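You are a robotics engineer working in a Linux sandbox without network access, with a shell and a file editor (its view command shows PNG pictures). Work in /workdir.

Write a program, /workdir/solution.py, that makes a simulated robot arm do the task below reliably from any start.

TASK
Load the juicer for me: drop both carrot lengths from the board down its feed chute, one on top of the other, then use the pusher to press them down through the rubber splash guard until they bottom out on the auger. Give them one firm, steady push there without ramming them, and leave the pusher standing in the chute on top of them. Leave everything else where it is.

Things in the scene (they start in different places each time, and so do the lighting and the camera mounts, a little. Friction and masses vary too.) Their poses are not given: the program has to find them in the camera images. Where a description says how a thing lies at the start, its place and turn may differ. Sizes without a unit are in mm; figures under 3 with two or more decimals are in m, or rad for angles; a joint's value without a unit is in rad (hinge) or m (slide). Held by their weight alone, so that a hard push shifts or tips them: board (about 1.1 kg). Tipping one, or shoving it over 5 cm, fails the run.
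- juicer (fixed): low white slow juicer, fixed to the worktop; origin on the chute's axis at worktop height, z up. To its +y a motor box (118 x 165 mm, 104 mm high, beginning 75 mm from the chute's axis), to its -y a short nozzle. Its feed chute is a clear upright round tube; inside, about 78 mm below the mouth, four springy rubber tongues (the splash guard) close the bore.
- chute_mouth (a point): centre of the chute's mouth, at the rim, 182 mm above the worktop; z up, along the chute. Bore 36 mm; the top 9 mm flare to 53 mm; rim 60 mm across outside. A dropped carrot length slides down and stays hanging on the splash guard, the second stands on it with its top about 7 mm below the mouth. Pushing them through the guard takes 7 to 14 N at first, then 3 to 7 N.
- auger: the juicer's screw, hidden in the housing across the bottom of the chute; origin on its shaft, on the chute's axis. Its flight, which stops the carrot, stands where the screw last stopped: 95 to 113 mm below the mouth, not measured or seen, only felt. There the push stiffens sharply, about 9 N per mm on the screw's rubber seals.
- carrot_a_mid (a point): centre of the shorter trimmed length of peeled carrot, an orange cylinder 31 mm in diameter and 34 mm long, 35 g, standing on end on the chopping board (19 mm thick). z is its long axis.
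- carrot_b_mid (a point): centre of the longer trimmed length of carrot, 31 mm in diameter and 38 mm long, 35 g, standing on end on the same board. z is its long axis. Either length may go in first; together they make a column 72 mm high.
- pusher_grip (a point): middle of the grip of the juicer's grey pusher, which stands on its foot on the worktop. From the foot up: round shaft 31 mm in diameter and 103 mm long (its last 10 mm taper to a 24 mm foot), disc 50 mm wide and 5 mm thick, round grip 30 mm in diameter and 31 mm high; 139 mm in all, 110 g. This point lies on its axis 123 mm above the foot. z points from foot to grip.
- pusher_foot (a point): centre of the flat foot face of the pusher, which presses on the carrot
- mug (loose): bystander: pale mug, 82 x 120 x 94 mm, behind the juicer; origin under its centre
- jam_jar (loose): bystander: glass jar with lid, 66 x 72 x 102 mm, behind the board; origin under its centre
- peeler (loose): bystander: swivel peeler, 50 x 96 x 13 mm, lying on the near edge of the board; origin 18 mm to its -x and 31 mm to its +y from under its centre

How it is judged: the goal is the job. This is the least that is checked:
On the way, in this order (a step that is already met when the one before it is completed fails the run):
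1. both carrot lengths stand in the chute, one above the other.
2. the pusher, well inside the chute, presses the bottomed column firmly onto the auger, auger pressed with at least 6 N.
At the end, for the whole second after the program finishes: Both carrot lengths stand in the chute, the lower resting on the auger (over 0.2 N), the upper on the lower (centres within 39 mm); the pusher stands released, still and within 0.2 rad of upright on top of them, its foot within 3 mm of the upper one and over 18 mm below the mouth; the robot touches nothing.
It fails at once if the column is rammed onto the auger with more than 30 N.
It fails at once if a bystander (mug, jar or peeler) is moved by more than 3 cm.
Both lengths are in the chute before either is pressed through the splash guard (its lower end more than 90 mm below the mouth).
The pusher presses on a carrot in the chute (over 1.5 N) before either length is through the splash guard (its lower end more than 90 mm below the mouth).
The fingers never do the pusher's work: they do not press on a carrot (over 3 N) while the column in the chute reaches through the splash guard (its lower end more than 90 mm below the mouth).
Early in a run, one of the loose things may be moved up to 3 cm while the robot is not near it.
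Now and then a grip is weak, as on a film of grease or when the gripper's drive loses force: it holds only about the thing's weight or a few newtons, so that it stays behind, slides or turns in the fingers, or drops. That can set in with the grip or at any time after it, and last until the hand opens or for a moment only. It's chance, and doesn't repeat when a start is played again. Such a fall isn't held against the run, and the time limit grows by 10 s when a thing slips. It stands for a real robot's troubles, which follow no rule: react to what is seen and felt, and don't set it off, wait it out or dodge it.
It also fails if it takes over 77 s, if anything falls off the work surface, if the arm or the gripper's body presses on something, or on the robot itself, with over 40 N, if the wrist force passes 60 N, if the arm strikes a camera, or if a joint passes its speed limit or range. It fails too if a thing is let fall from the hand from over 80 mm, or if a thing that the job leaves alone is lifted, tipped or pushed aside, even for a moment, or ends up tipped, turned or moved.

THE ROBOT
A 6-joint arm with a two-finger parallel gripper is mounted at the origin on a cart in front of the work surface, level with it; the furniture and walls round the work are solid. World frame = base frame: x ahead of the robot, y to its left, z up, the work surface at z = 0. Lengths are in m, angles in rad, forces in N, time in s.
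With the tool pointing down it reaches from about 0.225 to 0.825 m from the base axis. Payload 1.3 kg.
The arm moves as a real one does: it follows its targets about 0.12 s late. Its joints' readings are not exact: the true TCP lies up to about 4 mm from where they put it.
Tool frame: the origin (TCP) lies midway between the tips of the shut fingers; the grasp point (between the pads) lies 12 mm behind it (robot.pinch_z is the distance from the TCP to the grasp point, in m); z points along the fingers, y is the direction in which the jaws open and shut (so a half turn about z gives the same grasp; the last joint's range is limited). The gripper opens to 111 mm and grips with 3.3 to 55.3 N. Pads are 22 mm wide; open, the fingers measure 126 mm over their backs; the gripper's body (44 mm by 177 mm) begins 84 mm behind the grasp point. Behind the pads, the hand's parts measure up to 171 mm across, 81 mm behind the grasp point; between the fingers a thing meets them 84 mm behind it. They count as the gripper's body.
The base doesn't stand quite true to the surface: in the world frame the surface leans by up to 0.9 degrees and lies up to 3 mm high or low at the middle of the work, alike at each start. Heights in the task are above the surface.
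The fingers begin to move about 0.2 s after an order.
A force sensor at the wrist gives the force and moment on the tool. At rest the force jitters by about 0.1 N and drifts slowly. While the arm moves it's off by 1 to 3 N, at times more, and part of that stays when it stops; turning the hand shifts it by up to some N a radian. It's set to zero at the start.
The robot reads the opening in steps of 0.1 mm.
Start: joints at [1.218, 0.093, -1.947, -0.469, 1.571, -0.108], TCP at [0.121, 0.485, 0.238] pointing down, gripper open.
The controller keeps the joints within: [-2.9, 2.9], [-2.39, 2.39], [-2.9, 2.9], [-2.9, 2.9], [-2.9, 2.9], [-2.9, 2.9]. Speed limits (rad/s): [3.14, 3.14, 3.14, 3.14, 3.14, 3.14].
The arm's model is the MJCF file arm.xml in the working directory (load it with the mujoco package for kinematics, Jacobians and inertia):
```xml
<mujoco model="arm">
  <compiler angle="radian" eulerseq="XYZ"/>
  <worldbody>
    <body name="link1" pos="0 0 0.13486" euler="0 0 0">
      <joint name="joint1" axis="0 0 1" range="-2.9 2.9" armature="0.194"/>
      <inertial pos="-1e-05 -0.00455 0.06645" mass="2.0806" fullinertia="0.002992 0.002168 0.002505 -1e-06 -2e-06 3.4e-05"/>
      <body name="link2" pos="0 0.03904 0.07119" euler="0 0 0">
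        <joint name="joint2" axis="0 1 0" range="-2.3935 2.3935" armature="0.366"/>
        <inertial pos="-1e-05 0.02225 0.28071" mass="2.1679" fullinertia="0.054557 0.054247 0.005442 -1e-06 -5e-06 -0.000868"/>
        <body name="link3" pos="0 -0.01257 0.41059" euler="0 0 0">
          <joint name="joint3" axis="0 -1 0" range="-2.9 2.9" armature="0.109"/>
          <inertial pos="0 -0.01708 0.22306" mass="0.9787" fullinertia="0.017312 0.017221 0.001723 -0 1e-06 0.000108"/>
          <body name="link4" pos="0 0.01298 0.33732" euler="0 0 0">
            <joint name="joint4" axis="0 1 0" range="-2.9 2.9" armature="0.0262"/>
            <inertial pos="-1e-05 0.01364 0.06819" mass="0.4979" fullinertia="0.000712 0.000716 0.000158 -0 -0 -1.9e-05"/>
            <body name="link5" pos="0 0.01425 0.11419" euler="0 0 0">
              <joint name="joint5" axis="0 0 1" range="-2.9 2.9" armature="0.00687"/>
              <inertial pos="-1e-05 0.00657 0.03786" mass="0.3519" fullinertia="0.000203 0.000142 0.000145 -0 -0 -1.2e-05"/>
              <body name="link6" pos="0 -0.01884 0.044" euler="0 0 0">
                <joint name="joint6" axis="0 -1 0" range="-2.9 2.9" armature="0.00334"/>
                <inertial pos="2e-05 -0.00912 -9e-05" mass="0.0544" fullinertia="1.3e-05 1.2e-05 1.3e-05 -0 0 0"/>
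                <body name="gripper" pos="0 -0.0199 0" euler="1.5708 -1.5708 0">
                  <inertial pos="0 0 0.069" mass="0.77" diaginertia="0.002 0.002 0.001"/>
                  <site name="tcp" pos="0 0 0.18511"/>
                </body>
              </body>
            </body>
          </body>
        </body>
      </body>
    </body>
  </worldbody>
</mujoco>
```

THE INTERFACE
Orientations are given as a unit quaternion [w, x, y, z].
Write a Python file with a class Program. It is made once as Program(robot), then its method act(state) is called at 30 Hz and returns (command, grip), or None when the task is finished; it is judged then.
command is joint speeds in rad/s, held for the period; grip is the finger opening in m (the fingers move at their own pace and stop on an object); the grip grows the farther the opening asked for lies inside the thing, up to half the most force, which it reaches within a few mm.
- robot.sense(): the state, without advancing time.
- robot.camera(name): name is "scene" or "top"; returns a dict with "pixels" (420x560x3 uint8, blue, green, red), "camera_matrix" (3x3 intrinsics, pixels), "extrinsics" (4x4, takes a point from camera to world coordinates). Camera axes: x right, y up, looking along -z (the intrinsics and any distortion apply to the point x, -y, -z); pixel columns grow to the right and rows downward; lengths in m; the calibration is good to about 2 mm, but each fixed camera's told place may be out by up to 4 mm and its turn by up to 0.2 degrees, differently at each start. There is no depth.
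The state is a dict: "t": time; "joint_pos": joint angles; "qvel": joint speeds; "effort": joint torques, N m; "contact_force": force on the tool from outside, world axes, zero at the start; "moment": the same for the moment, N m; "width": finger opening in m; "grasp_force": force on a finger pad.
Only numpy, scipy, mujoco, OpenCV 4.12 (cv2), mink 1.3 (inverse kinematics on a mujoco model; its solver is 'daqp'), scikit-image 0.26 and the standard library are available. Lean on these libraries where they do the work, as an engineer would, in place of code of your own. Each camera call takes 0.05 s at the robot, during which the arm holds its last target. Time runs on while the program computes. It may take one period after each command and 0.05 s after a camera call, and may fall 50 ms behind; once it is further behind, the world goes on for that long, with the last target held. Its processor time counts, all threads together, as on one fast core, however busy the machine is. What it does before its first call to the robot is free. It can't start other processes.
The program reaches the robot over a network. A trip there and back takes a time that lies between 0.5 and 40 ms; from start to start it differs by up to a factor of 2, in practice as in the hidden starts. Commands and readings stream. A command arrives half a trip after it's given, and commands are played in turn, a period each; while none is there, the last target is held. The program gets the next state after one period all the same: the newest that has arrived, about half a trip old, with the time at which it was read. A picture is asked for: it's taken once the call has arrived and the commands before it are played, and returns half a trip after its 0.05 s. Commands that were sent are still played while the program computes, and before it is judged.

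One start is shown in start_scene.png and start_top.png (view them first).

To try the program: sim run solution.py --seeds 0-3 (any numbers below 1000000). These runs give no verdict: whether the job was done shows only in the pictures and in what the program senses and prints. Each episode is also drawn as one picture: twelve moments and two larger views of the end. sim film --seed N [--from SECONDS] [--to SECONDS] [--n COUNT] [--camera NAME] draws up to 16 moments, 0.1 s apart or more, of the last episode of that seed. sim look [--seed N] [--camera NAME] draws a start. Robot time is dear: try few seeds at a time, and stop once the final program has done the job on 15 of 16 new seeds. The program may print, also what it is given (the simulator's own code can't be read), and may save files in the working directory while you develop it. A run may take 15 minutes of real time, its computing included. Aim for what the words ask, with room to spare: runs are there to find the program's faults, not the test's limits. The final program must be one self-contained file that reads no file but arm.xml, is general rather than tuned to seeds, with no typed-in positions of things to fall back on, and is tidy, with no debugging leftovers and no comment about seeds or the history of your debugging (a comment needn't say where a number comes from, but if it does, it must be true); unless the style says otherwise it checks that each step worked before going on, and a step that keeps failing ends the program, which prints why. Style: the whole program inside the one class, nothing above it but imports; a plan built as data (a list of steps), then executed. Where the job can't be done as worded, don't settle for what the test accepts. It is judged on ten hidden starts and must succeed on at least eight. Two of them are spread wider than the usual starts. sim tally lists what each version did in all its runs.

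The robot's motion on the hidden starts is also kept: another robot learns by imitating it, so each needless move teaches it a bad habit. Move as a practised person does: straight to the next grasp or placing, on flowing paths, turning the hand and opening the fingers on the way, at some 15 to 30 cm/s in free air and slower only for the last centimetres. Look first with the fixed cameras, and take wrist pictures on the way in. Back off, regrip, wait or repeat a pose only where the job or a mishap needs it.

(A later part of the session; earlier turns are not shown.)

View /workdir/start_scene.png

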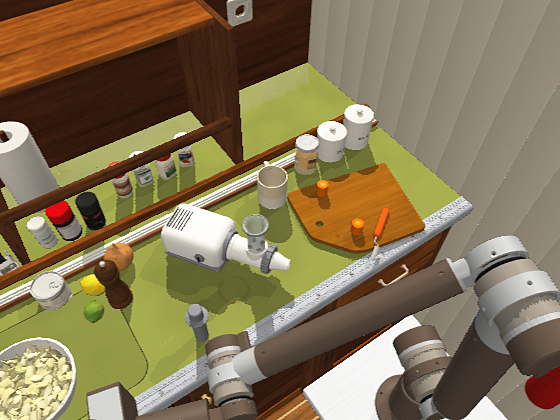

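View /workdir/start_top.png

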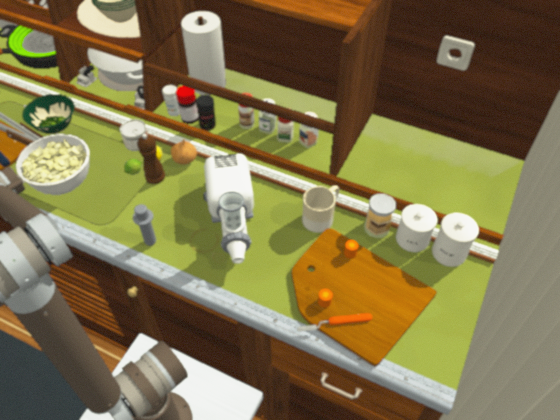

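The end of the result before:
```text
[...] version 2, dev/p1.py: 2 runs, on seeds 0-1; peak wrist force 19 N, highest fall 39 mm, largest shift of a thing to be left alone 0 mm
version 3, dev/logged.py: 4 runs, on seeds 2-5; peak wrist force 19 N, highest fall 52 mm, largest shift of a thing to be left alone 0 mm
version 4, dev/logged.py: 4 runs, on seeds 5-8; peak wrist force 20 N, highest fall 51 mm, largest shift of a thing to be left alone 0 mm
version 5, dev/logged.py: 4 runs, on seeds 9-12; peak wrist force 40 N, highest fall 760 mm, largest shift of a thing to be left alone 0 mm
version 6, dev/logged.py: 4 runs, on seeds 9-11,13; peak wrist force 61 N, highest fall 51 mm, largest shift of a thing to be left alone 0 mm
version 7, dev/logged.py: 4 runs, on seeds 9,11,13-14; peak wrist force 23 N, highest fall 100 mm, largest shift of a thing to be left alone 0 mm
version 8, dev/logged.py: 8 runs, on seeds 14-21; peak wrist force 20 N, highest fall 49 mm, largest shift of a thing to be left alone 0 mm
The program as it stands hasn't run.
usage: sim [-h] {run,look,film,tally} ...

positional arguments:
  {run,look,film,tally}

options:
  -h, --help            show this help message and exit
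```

```bash
cd /workdir && sim run solution.py --seeds 100-103 2>&1 | tail -50
```

```text
seed 100: ran (29.32 s, 0.23 s of it while the program computed)
  peaks (forces smoothed over 0.04 s; joint_speed as a share of its limit): {'wrist_N': 20.34, 'joint_speed': 0.22}
  printed:
    Done: the carrots are on the auger and the pusher stands on them.
seed 101: ran (29.53 s, 0.23 s of it while the program computed)
  peaks (forces smoothed over 0.04 s; joint_speed as a share of its limit): {'wrist_N': 19.75, 'joint_speed': 0.25}
  printed:
    Done: the carrots are on the auger and the pusher stands on them.
seed 102: ran (31.86 s, 0.22 s of it while the program computed)
  peaks (forces smoothed over 0.04 s; joint_speed as a share of its limit): {'wrist_N': 19.31, 'joint_speed': 0.27}
  printed:
    13.7 s, feed the second carrot: the grip went weak; gripped again
    Done: the carrots are on the auger and the pusher stands on them.
seed 103: ran (30.09 s, 0.27 s of it while the program computed)
  peaks (forces smoothed over 0.04 s; joint_speed as a share of its limit): {'wrist_N': 19.67, 'joint_speed': 0.23}
  printed:
    Done: the carrots are on the auger and the pusher stands on them.
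seed 100 drawn, picture: /workdir/pics/film_46_100.png
seed 101 drawn, picture: /workdir/pics/film_46_101.png
seed 102 drawn, picture: /workdir/pics/film_46_102.png
seed 103 drawn, picture: /workdir/pics/film_46_103.png
4 run
```

View /workdir/pics/film_46_100.png

View /workdir/pics/film_46_101.png

View /workdir/pics/film_46_102.png

View /workdir/pics/film_46_103.png

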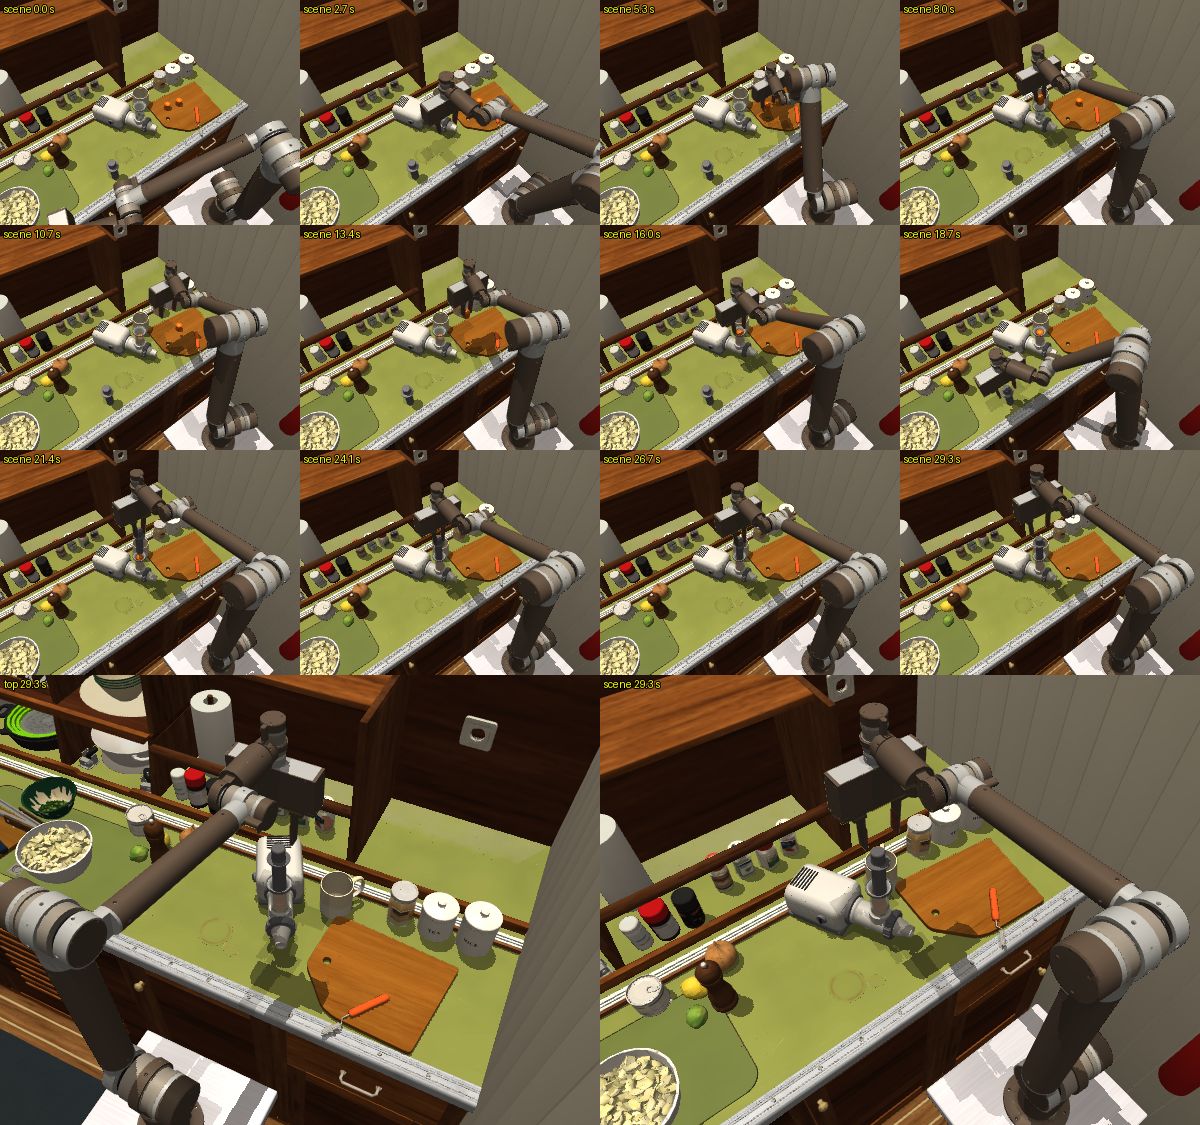

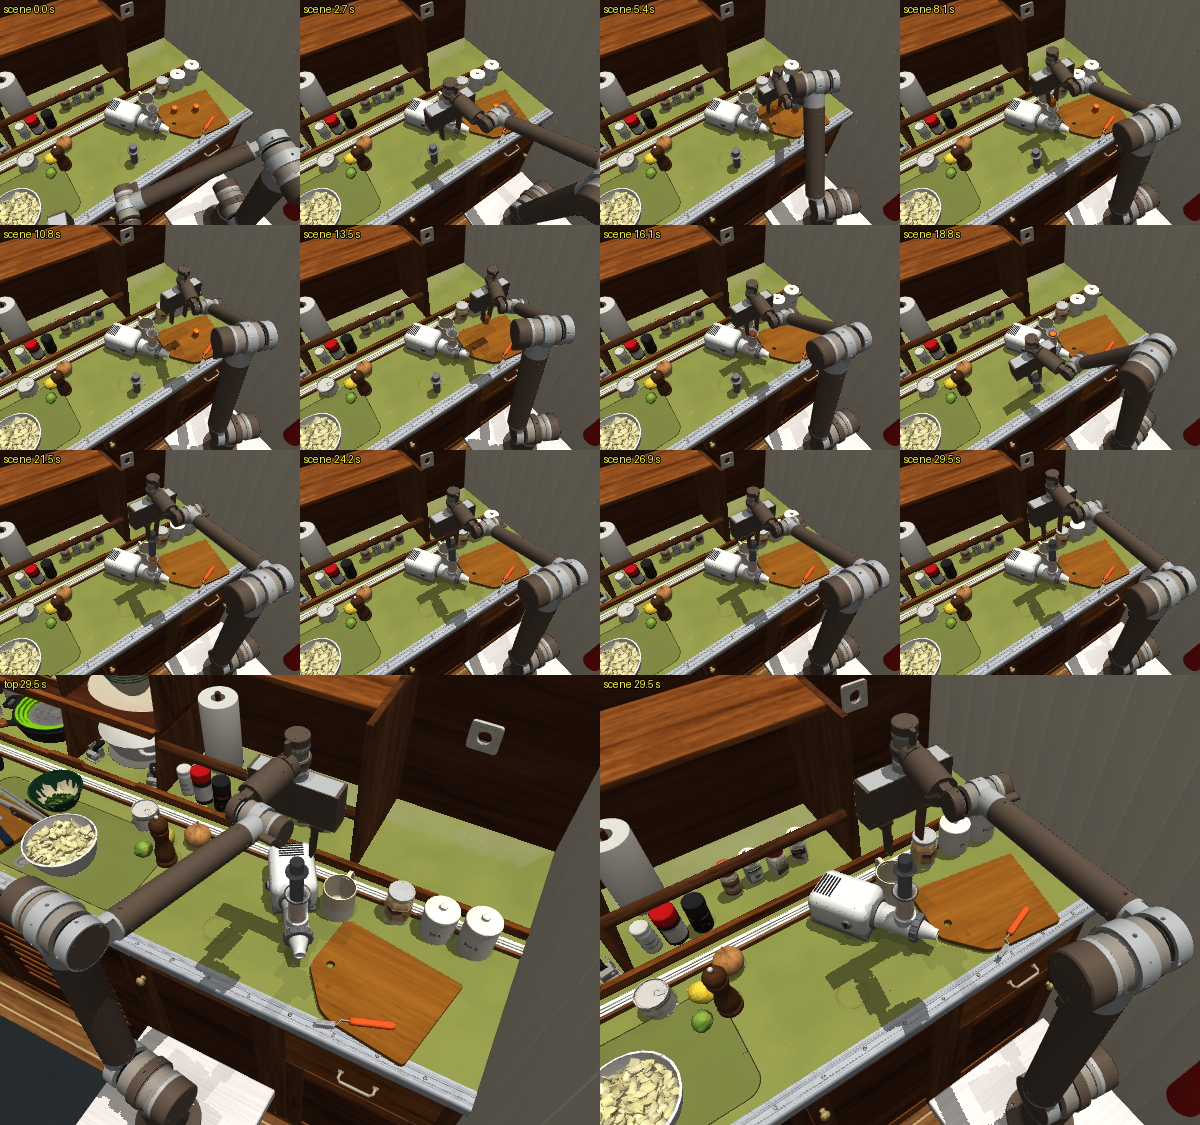

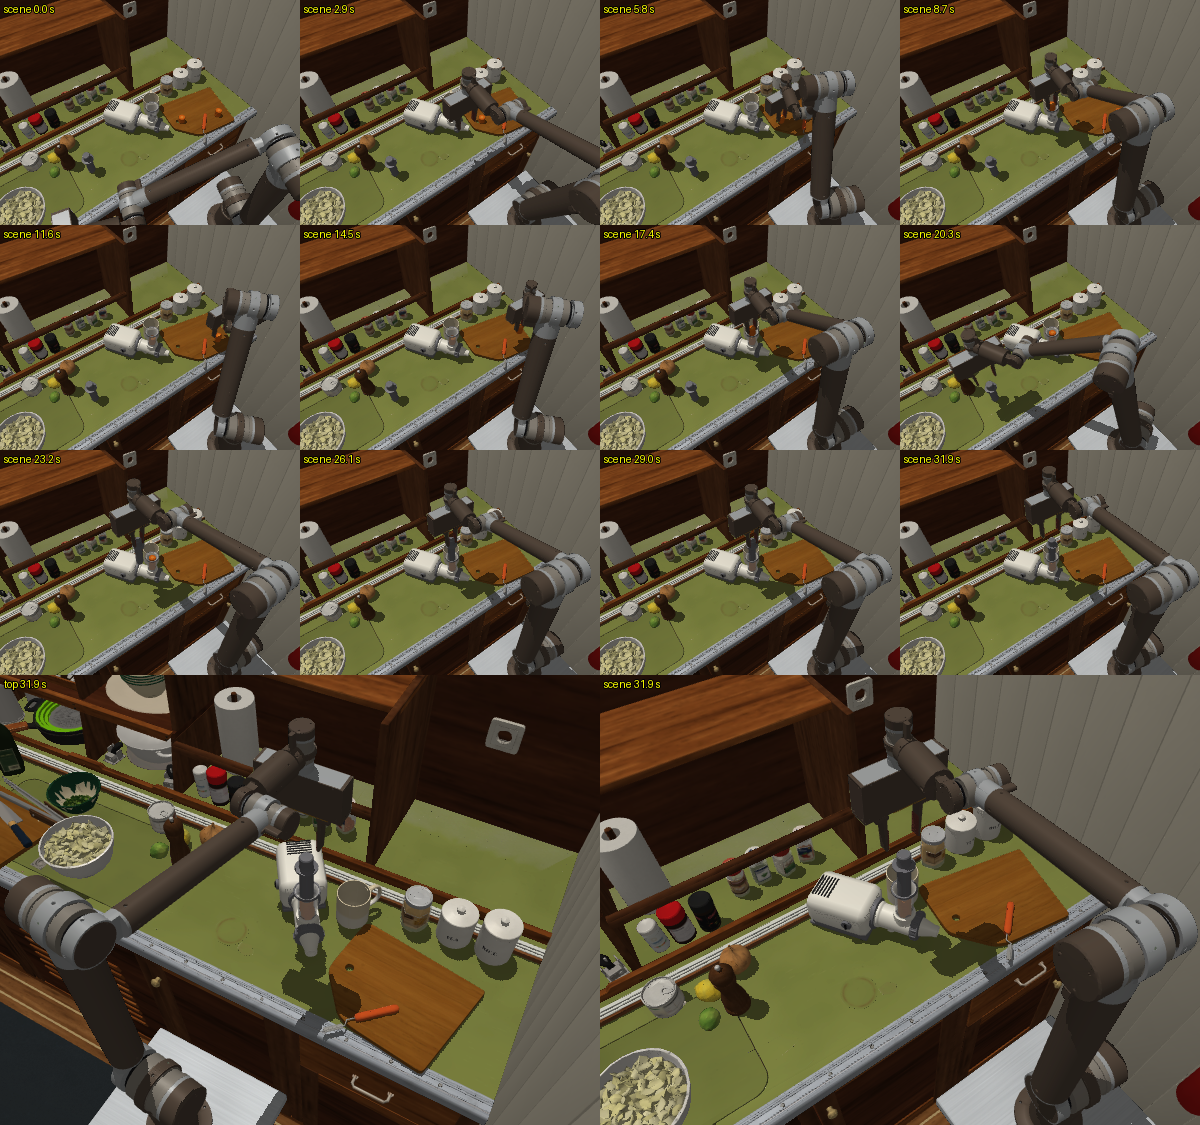

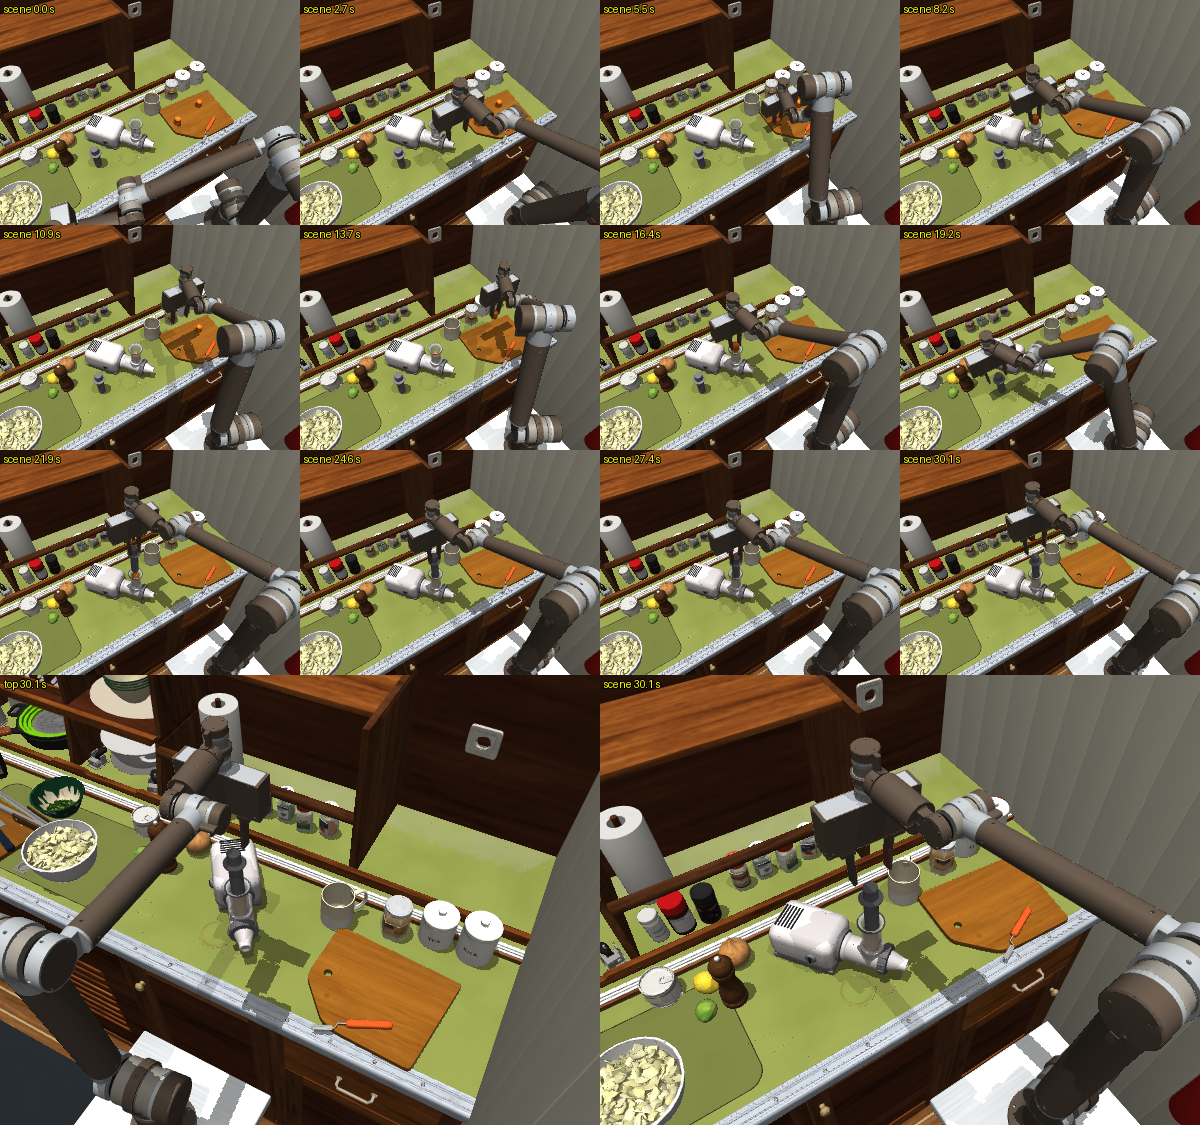

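```bash
cd /workdir && sim run solution.py --seeds 104-107 2>&1 | tail -50
```

```text
seed 104: ran (44.41 s, 0.8 s of it while the program computed)
  peaks (forces smoothed over 0.04 s; joint_speed as a share of its limit): {'wrist_N': 26.74, 'joint_speed': 0.65}
  printed:
    7.2 s, feed the first carrot: the grip went weak; gripped again
    16.8 s, feed the second carrot: the fingers closed to 0 mm on the carrot
    Done: the carrots are on the auger and the pusher stands on them.
seed 105: ran (30.4 s, 0.29 s of it while the program computed)
  peaks (forces smoothed over 0.04 s; joint_speed as a share of its limit): {'wrist_N': 18.96, 'joint_speed': 0.22}
  printed:
    Done: the carrots are on the auger and the pusher stands on them.
seed 106: ran (29.86 s, 0.26 s of it while the program computed)
  peaks (forces smoothed over 0.04 s; joint_speed as a share of its limit): {'wrist_N': 18.61, 'joint_speed': 0.26}
  printed:
    Done: the carrots are on the auger and the pusher stands on them.
seed 107: ran (31.22 s, 0.23 s of it while the program computed)
  peaks (forces smoothed over 0.04 s; joint_speed as a share of its limit): {'wrist_N': 19.11, 'joint_speed': 0.23}
  printed:
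    21.0 s, press: the grip went weak; gripped again
    Done: the carrots are on the auger and the pusher stands on them.
seed 104 drawn, picture: /workdir/pics/film_50_104.png
seed 105 drawn, picture: /workdir/pics/film_50_105.png
seed 106 drawn, picture: /workdir/pics/film_50_106.png
seed 107 drawn, picture: /workdir/pics/film_50_107.png
4 run
```

View /workdir/pics/film_50_104.png

```bash
cd /workdir && sim film --seed 104 --from 14.6 --to 17.6 --n 16 --camera top; sim tally | tail -3
```

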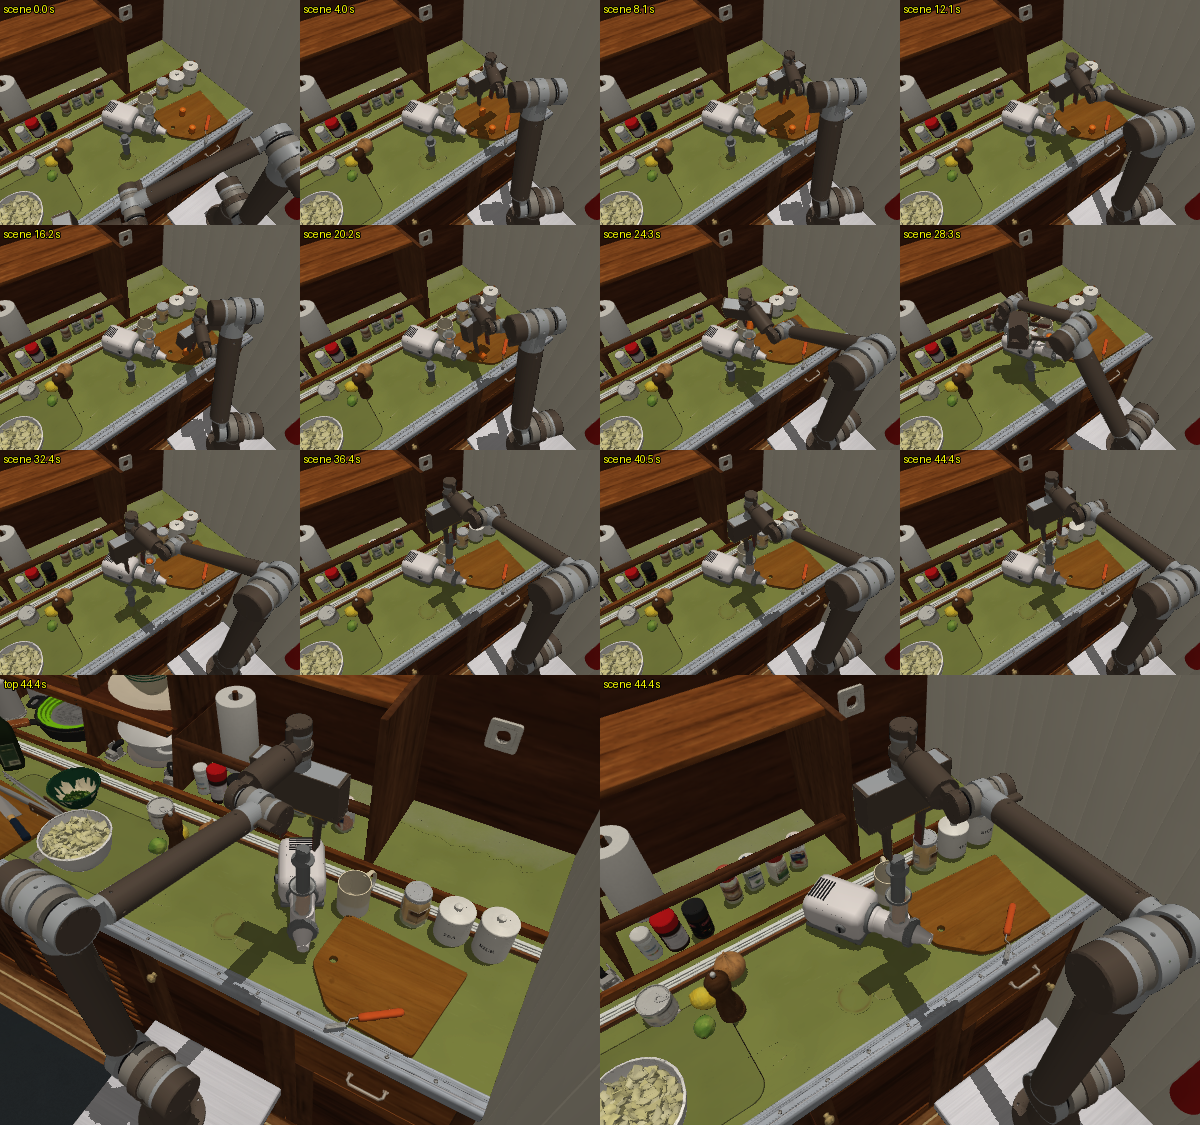

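```text
picture: /workdir/pics/part_9_104.png
version 7, dev/logged.py: 4 runs, on seeds 9,11,13-14; peak wrist force 23 N, highest fall 100 mm, largest shift of a thing to be left alone 0 mm
version 8, dev/logged.py: 8 runs, on seeds 14-21; peak wrist force 20 N, highest fall 49 mm, largest shift of a thing to be left alone 0 mm
version 9, solution.py as it stands: 8 runs, on seeds 100-107; peak wrist force 27 N, highest fall 49 mm, largest shift of a thing to be left alone 14 mm
```

View /workdir/pics/part_9_104.png

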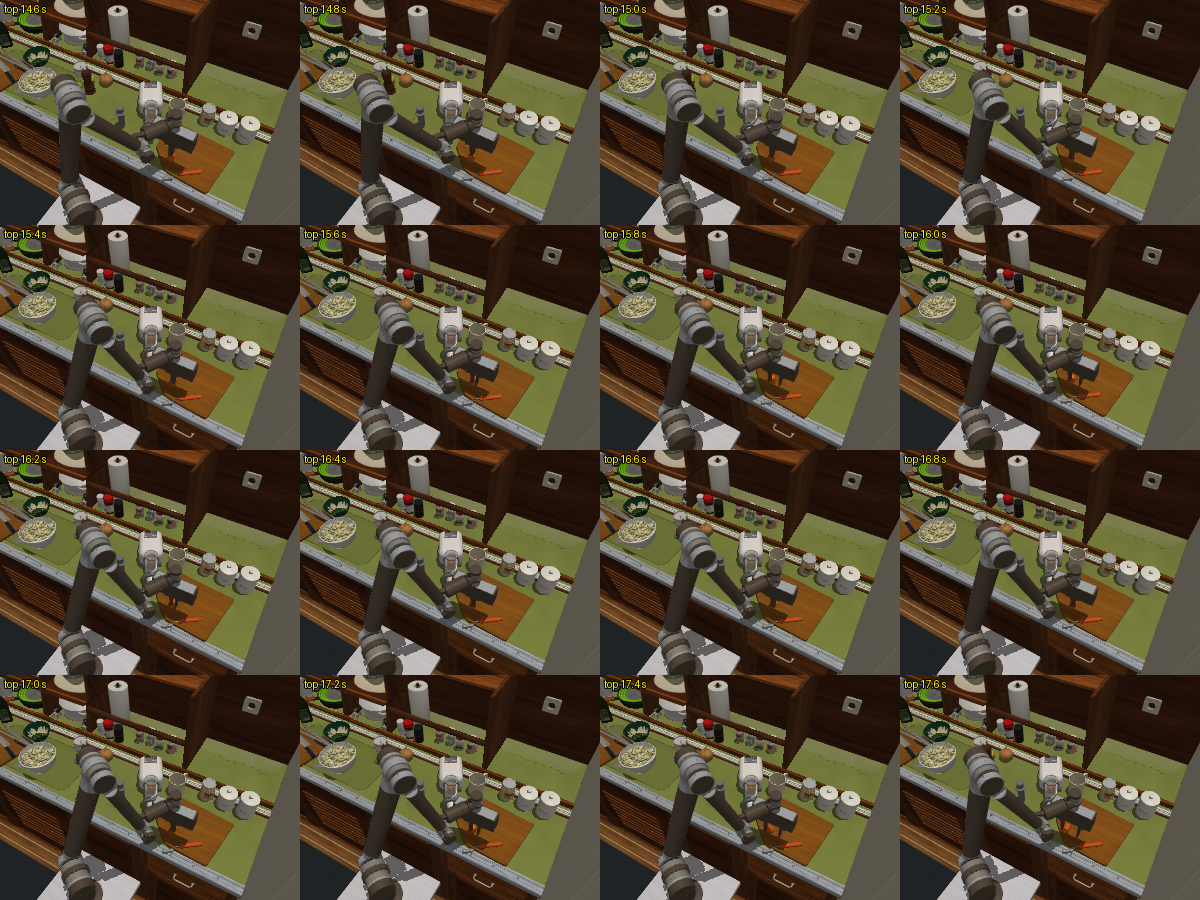

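```bash
cd /workdir && sim film --seed 104 --from 17.5 --to 25 --n 16 --camera top; sim film --seed 104 --from 25 --to 33 --n 16 --camera scene; sim film --seed 104 --from 14.9 --to 16.4 --n 16 --camera scene;  sim look --seed 104 --camera top; sim film --seed 104 --from 44.3 --to 44.4 --n 1 --camera top
```

```text
picture: /workdir/pics/part_10_104.png
picture: /workdir/pics/part_11_104.png
picture: /workdir/pics/part_12_104.png
picture: /workdir/pics/look_2.png
picture: /workdir/pics/part_13_104.png
```

View /workdir/pics/part_10_104.png

View /workdir/pics/part_11_104.png

```bash
cd /workdir && python3 -c "
import cv2
for f in ['look_2','part_13_104','film_50_104','part_12_104']: print(f, cv2.imread('pics/'+f+'.png').shape)"
```

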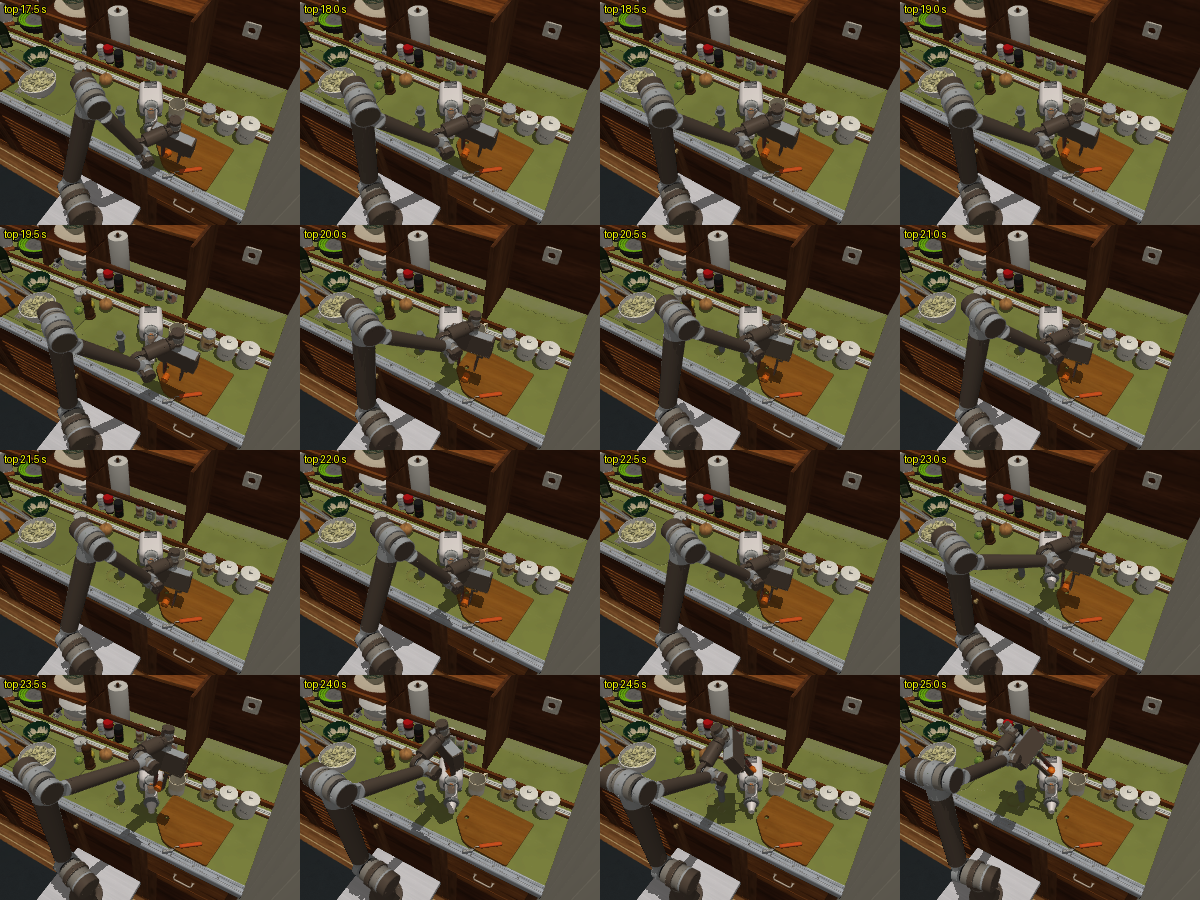

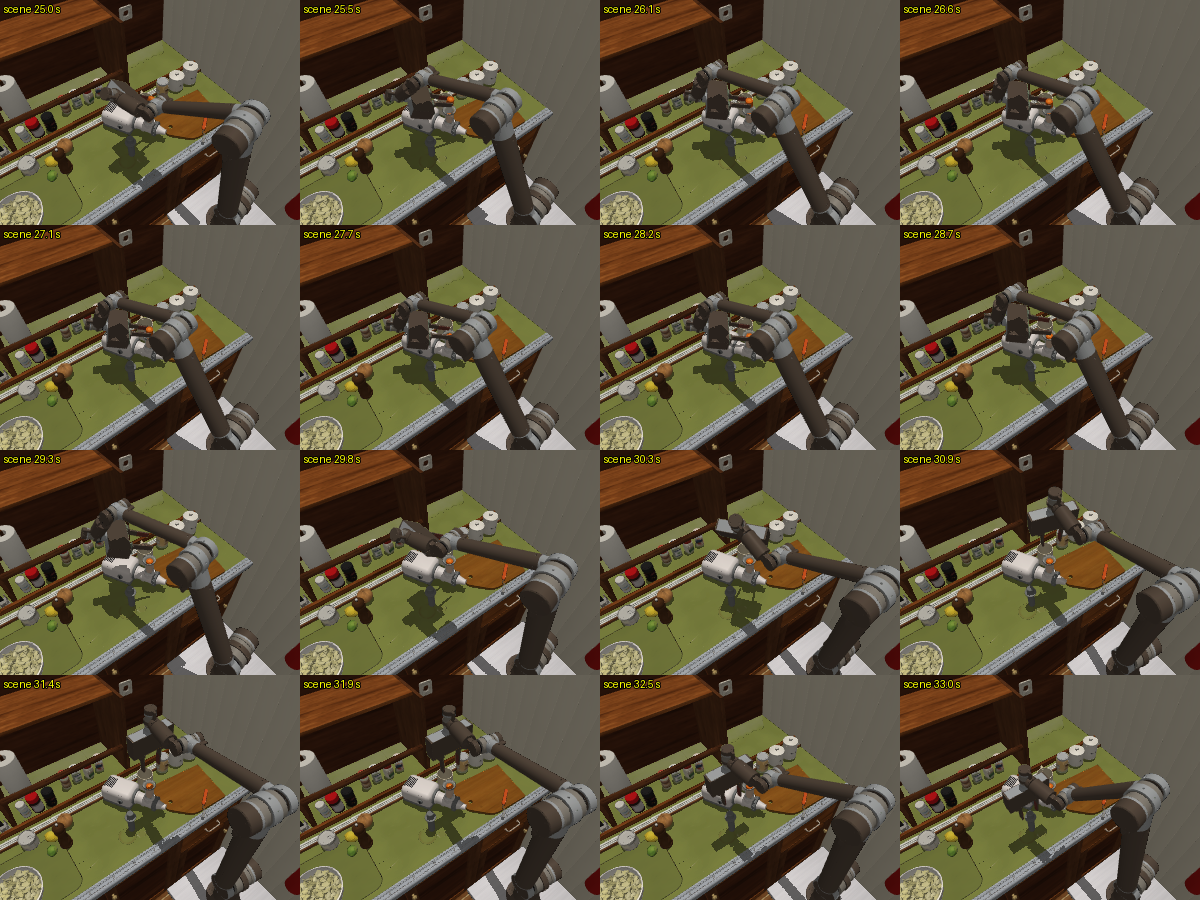

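```text
look_2 (420, 560, 3)
part_13_104 (450, 1200, 3)
film_50_104 (1125, 1200, 3)
part_12_104 (900, 1200, 3)
```

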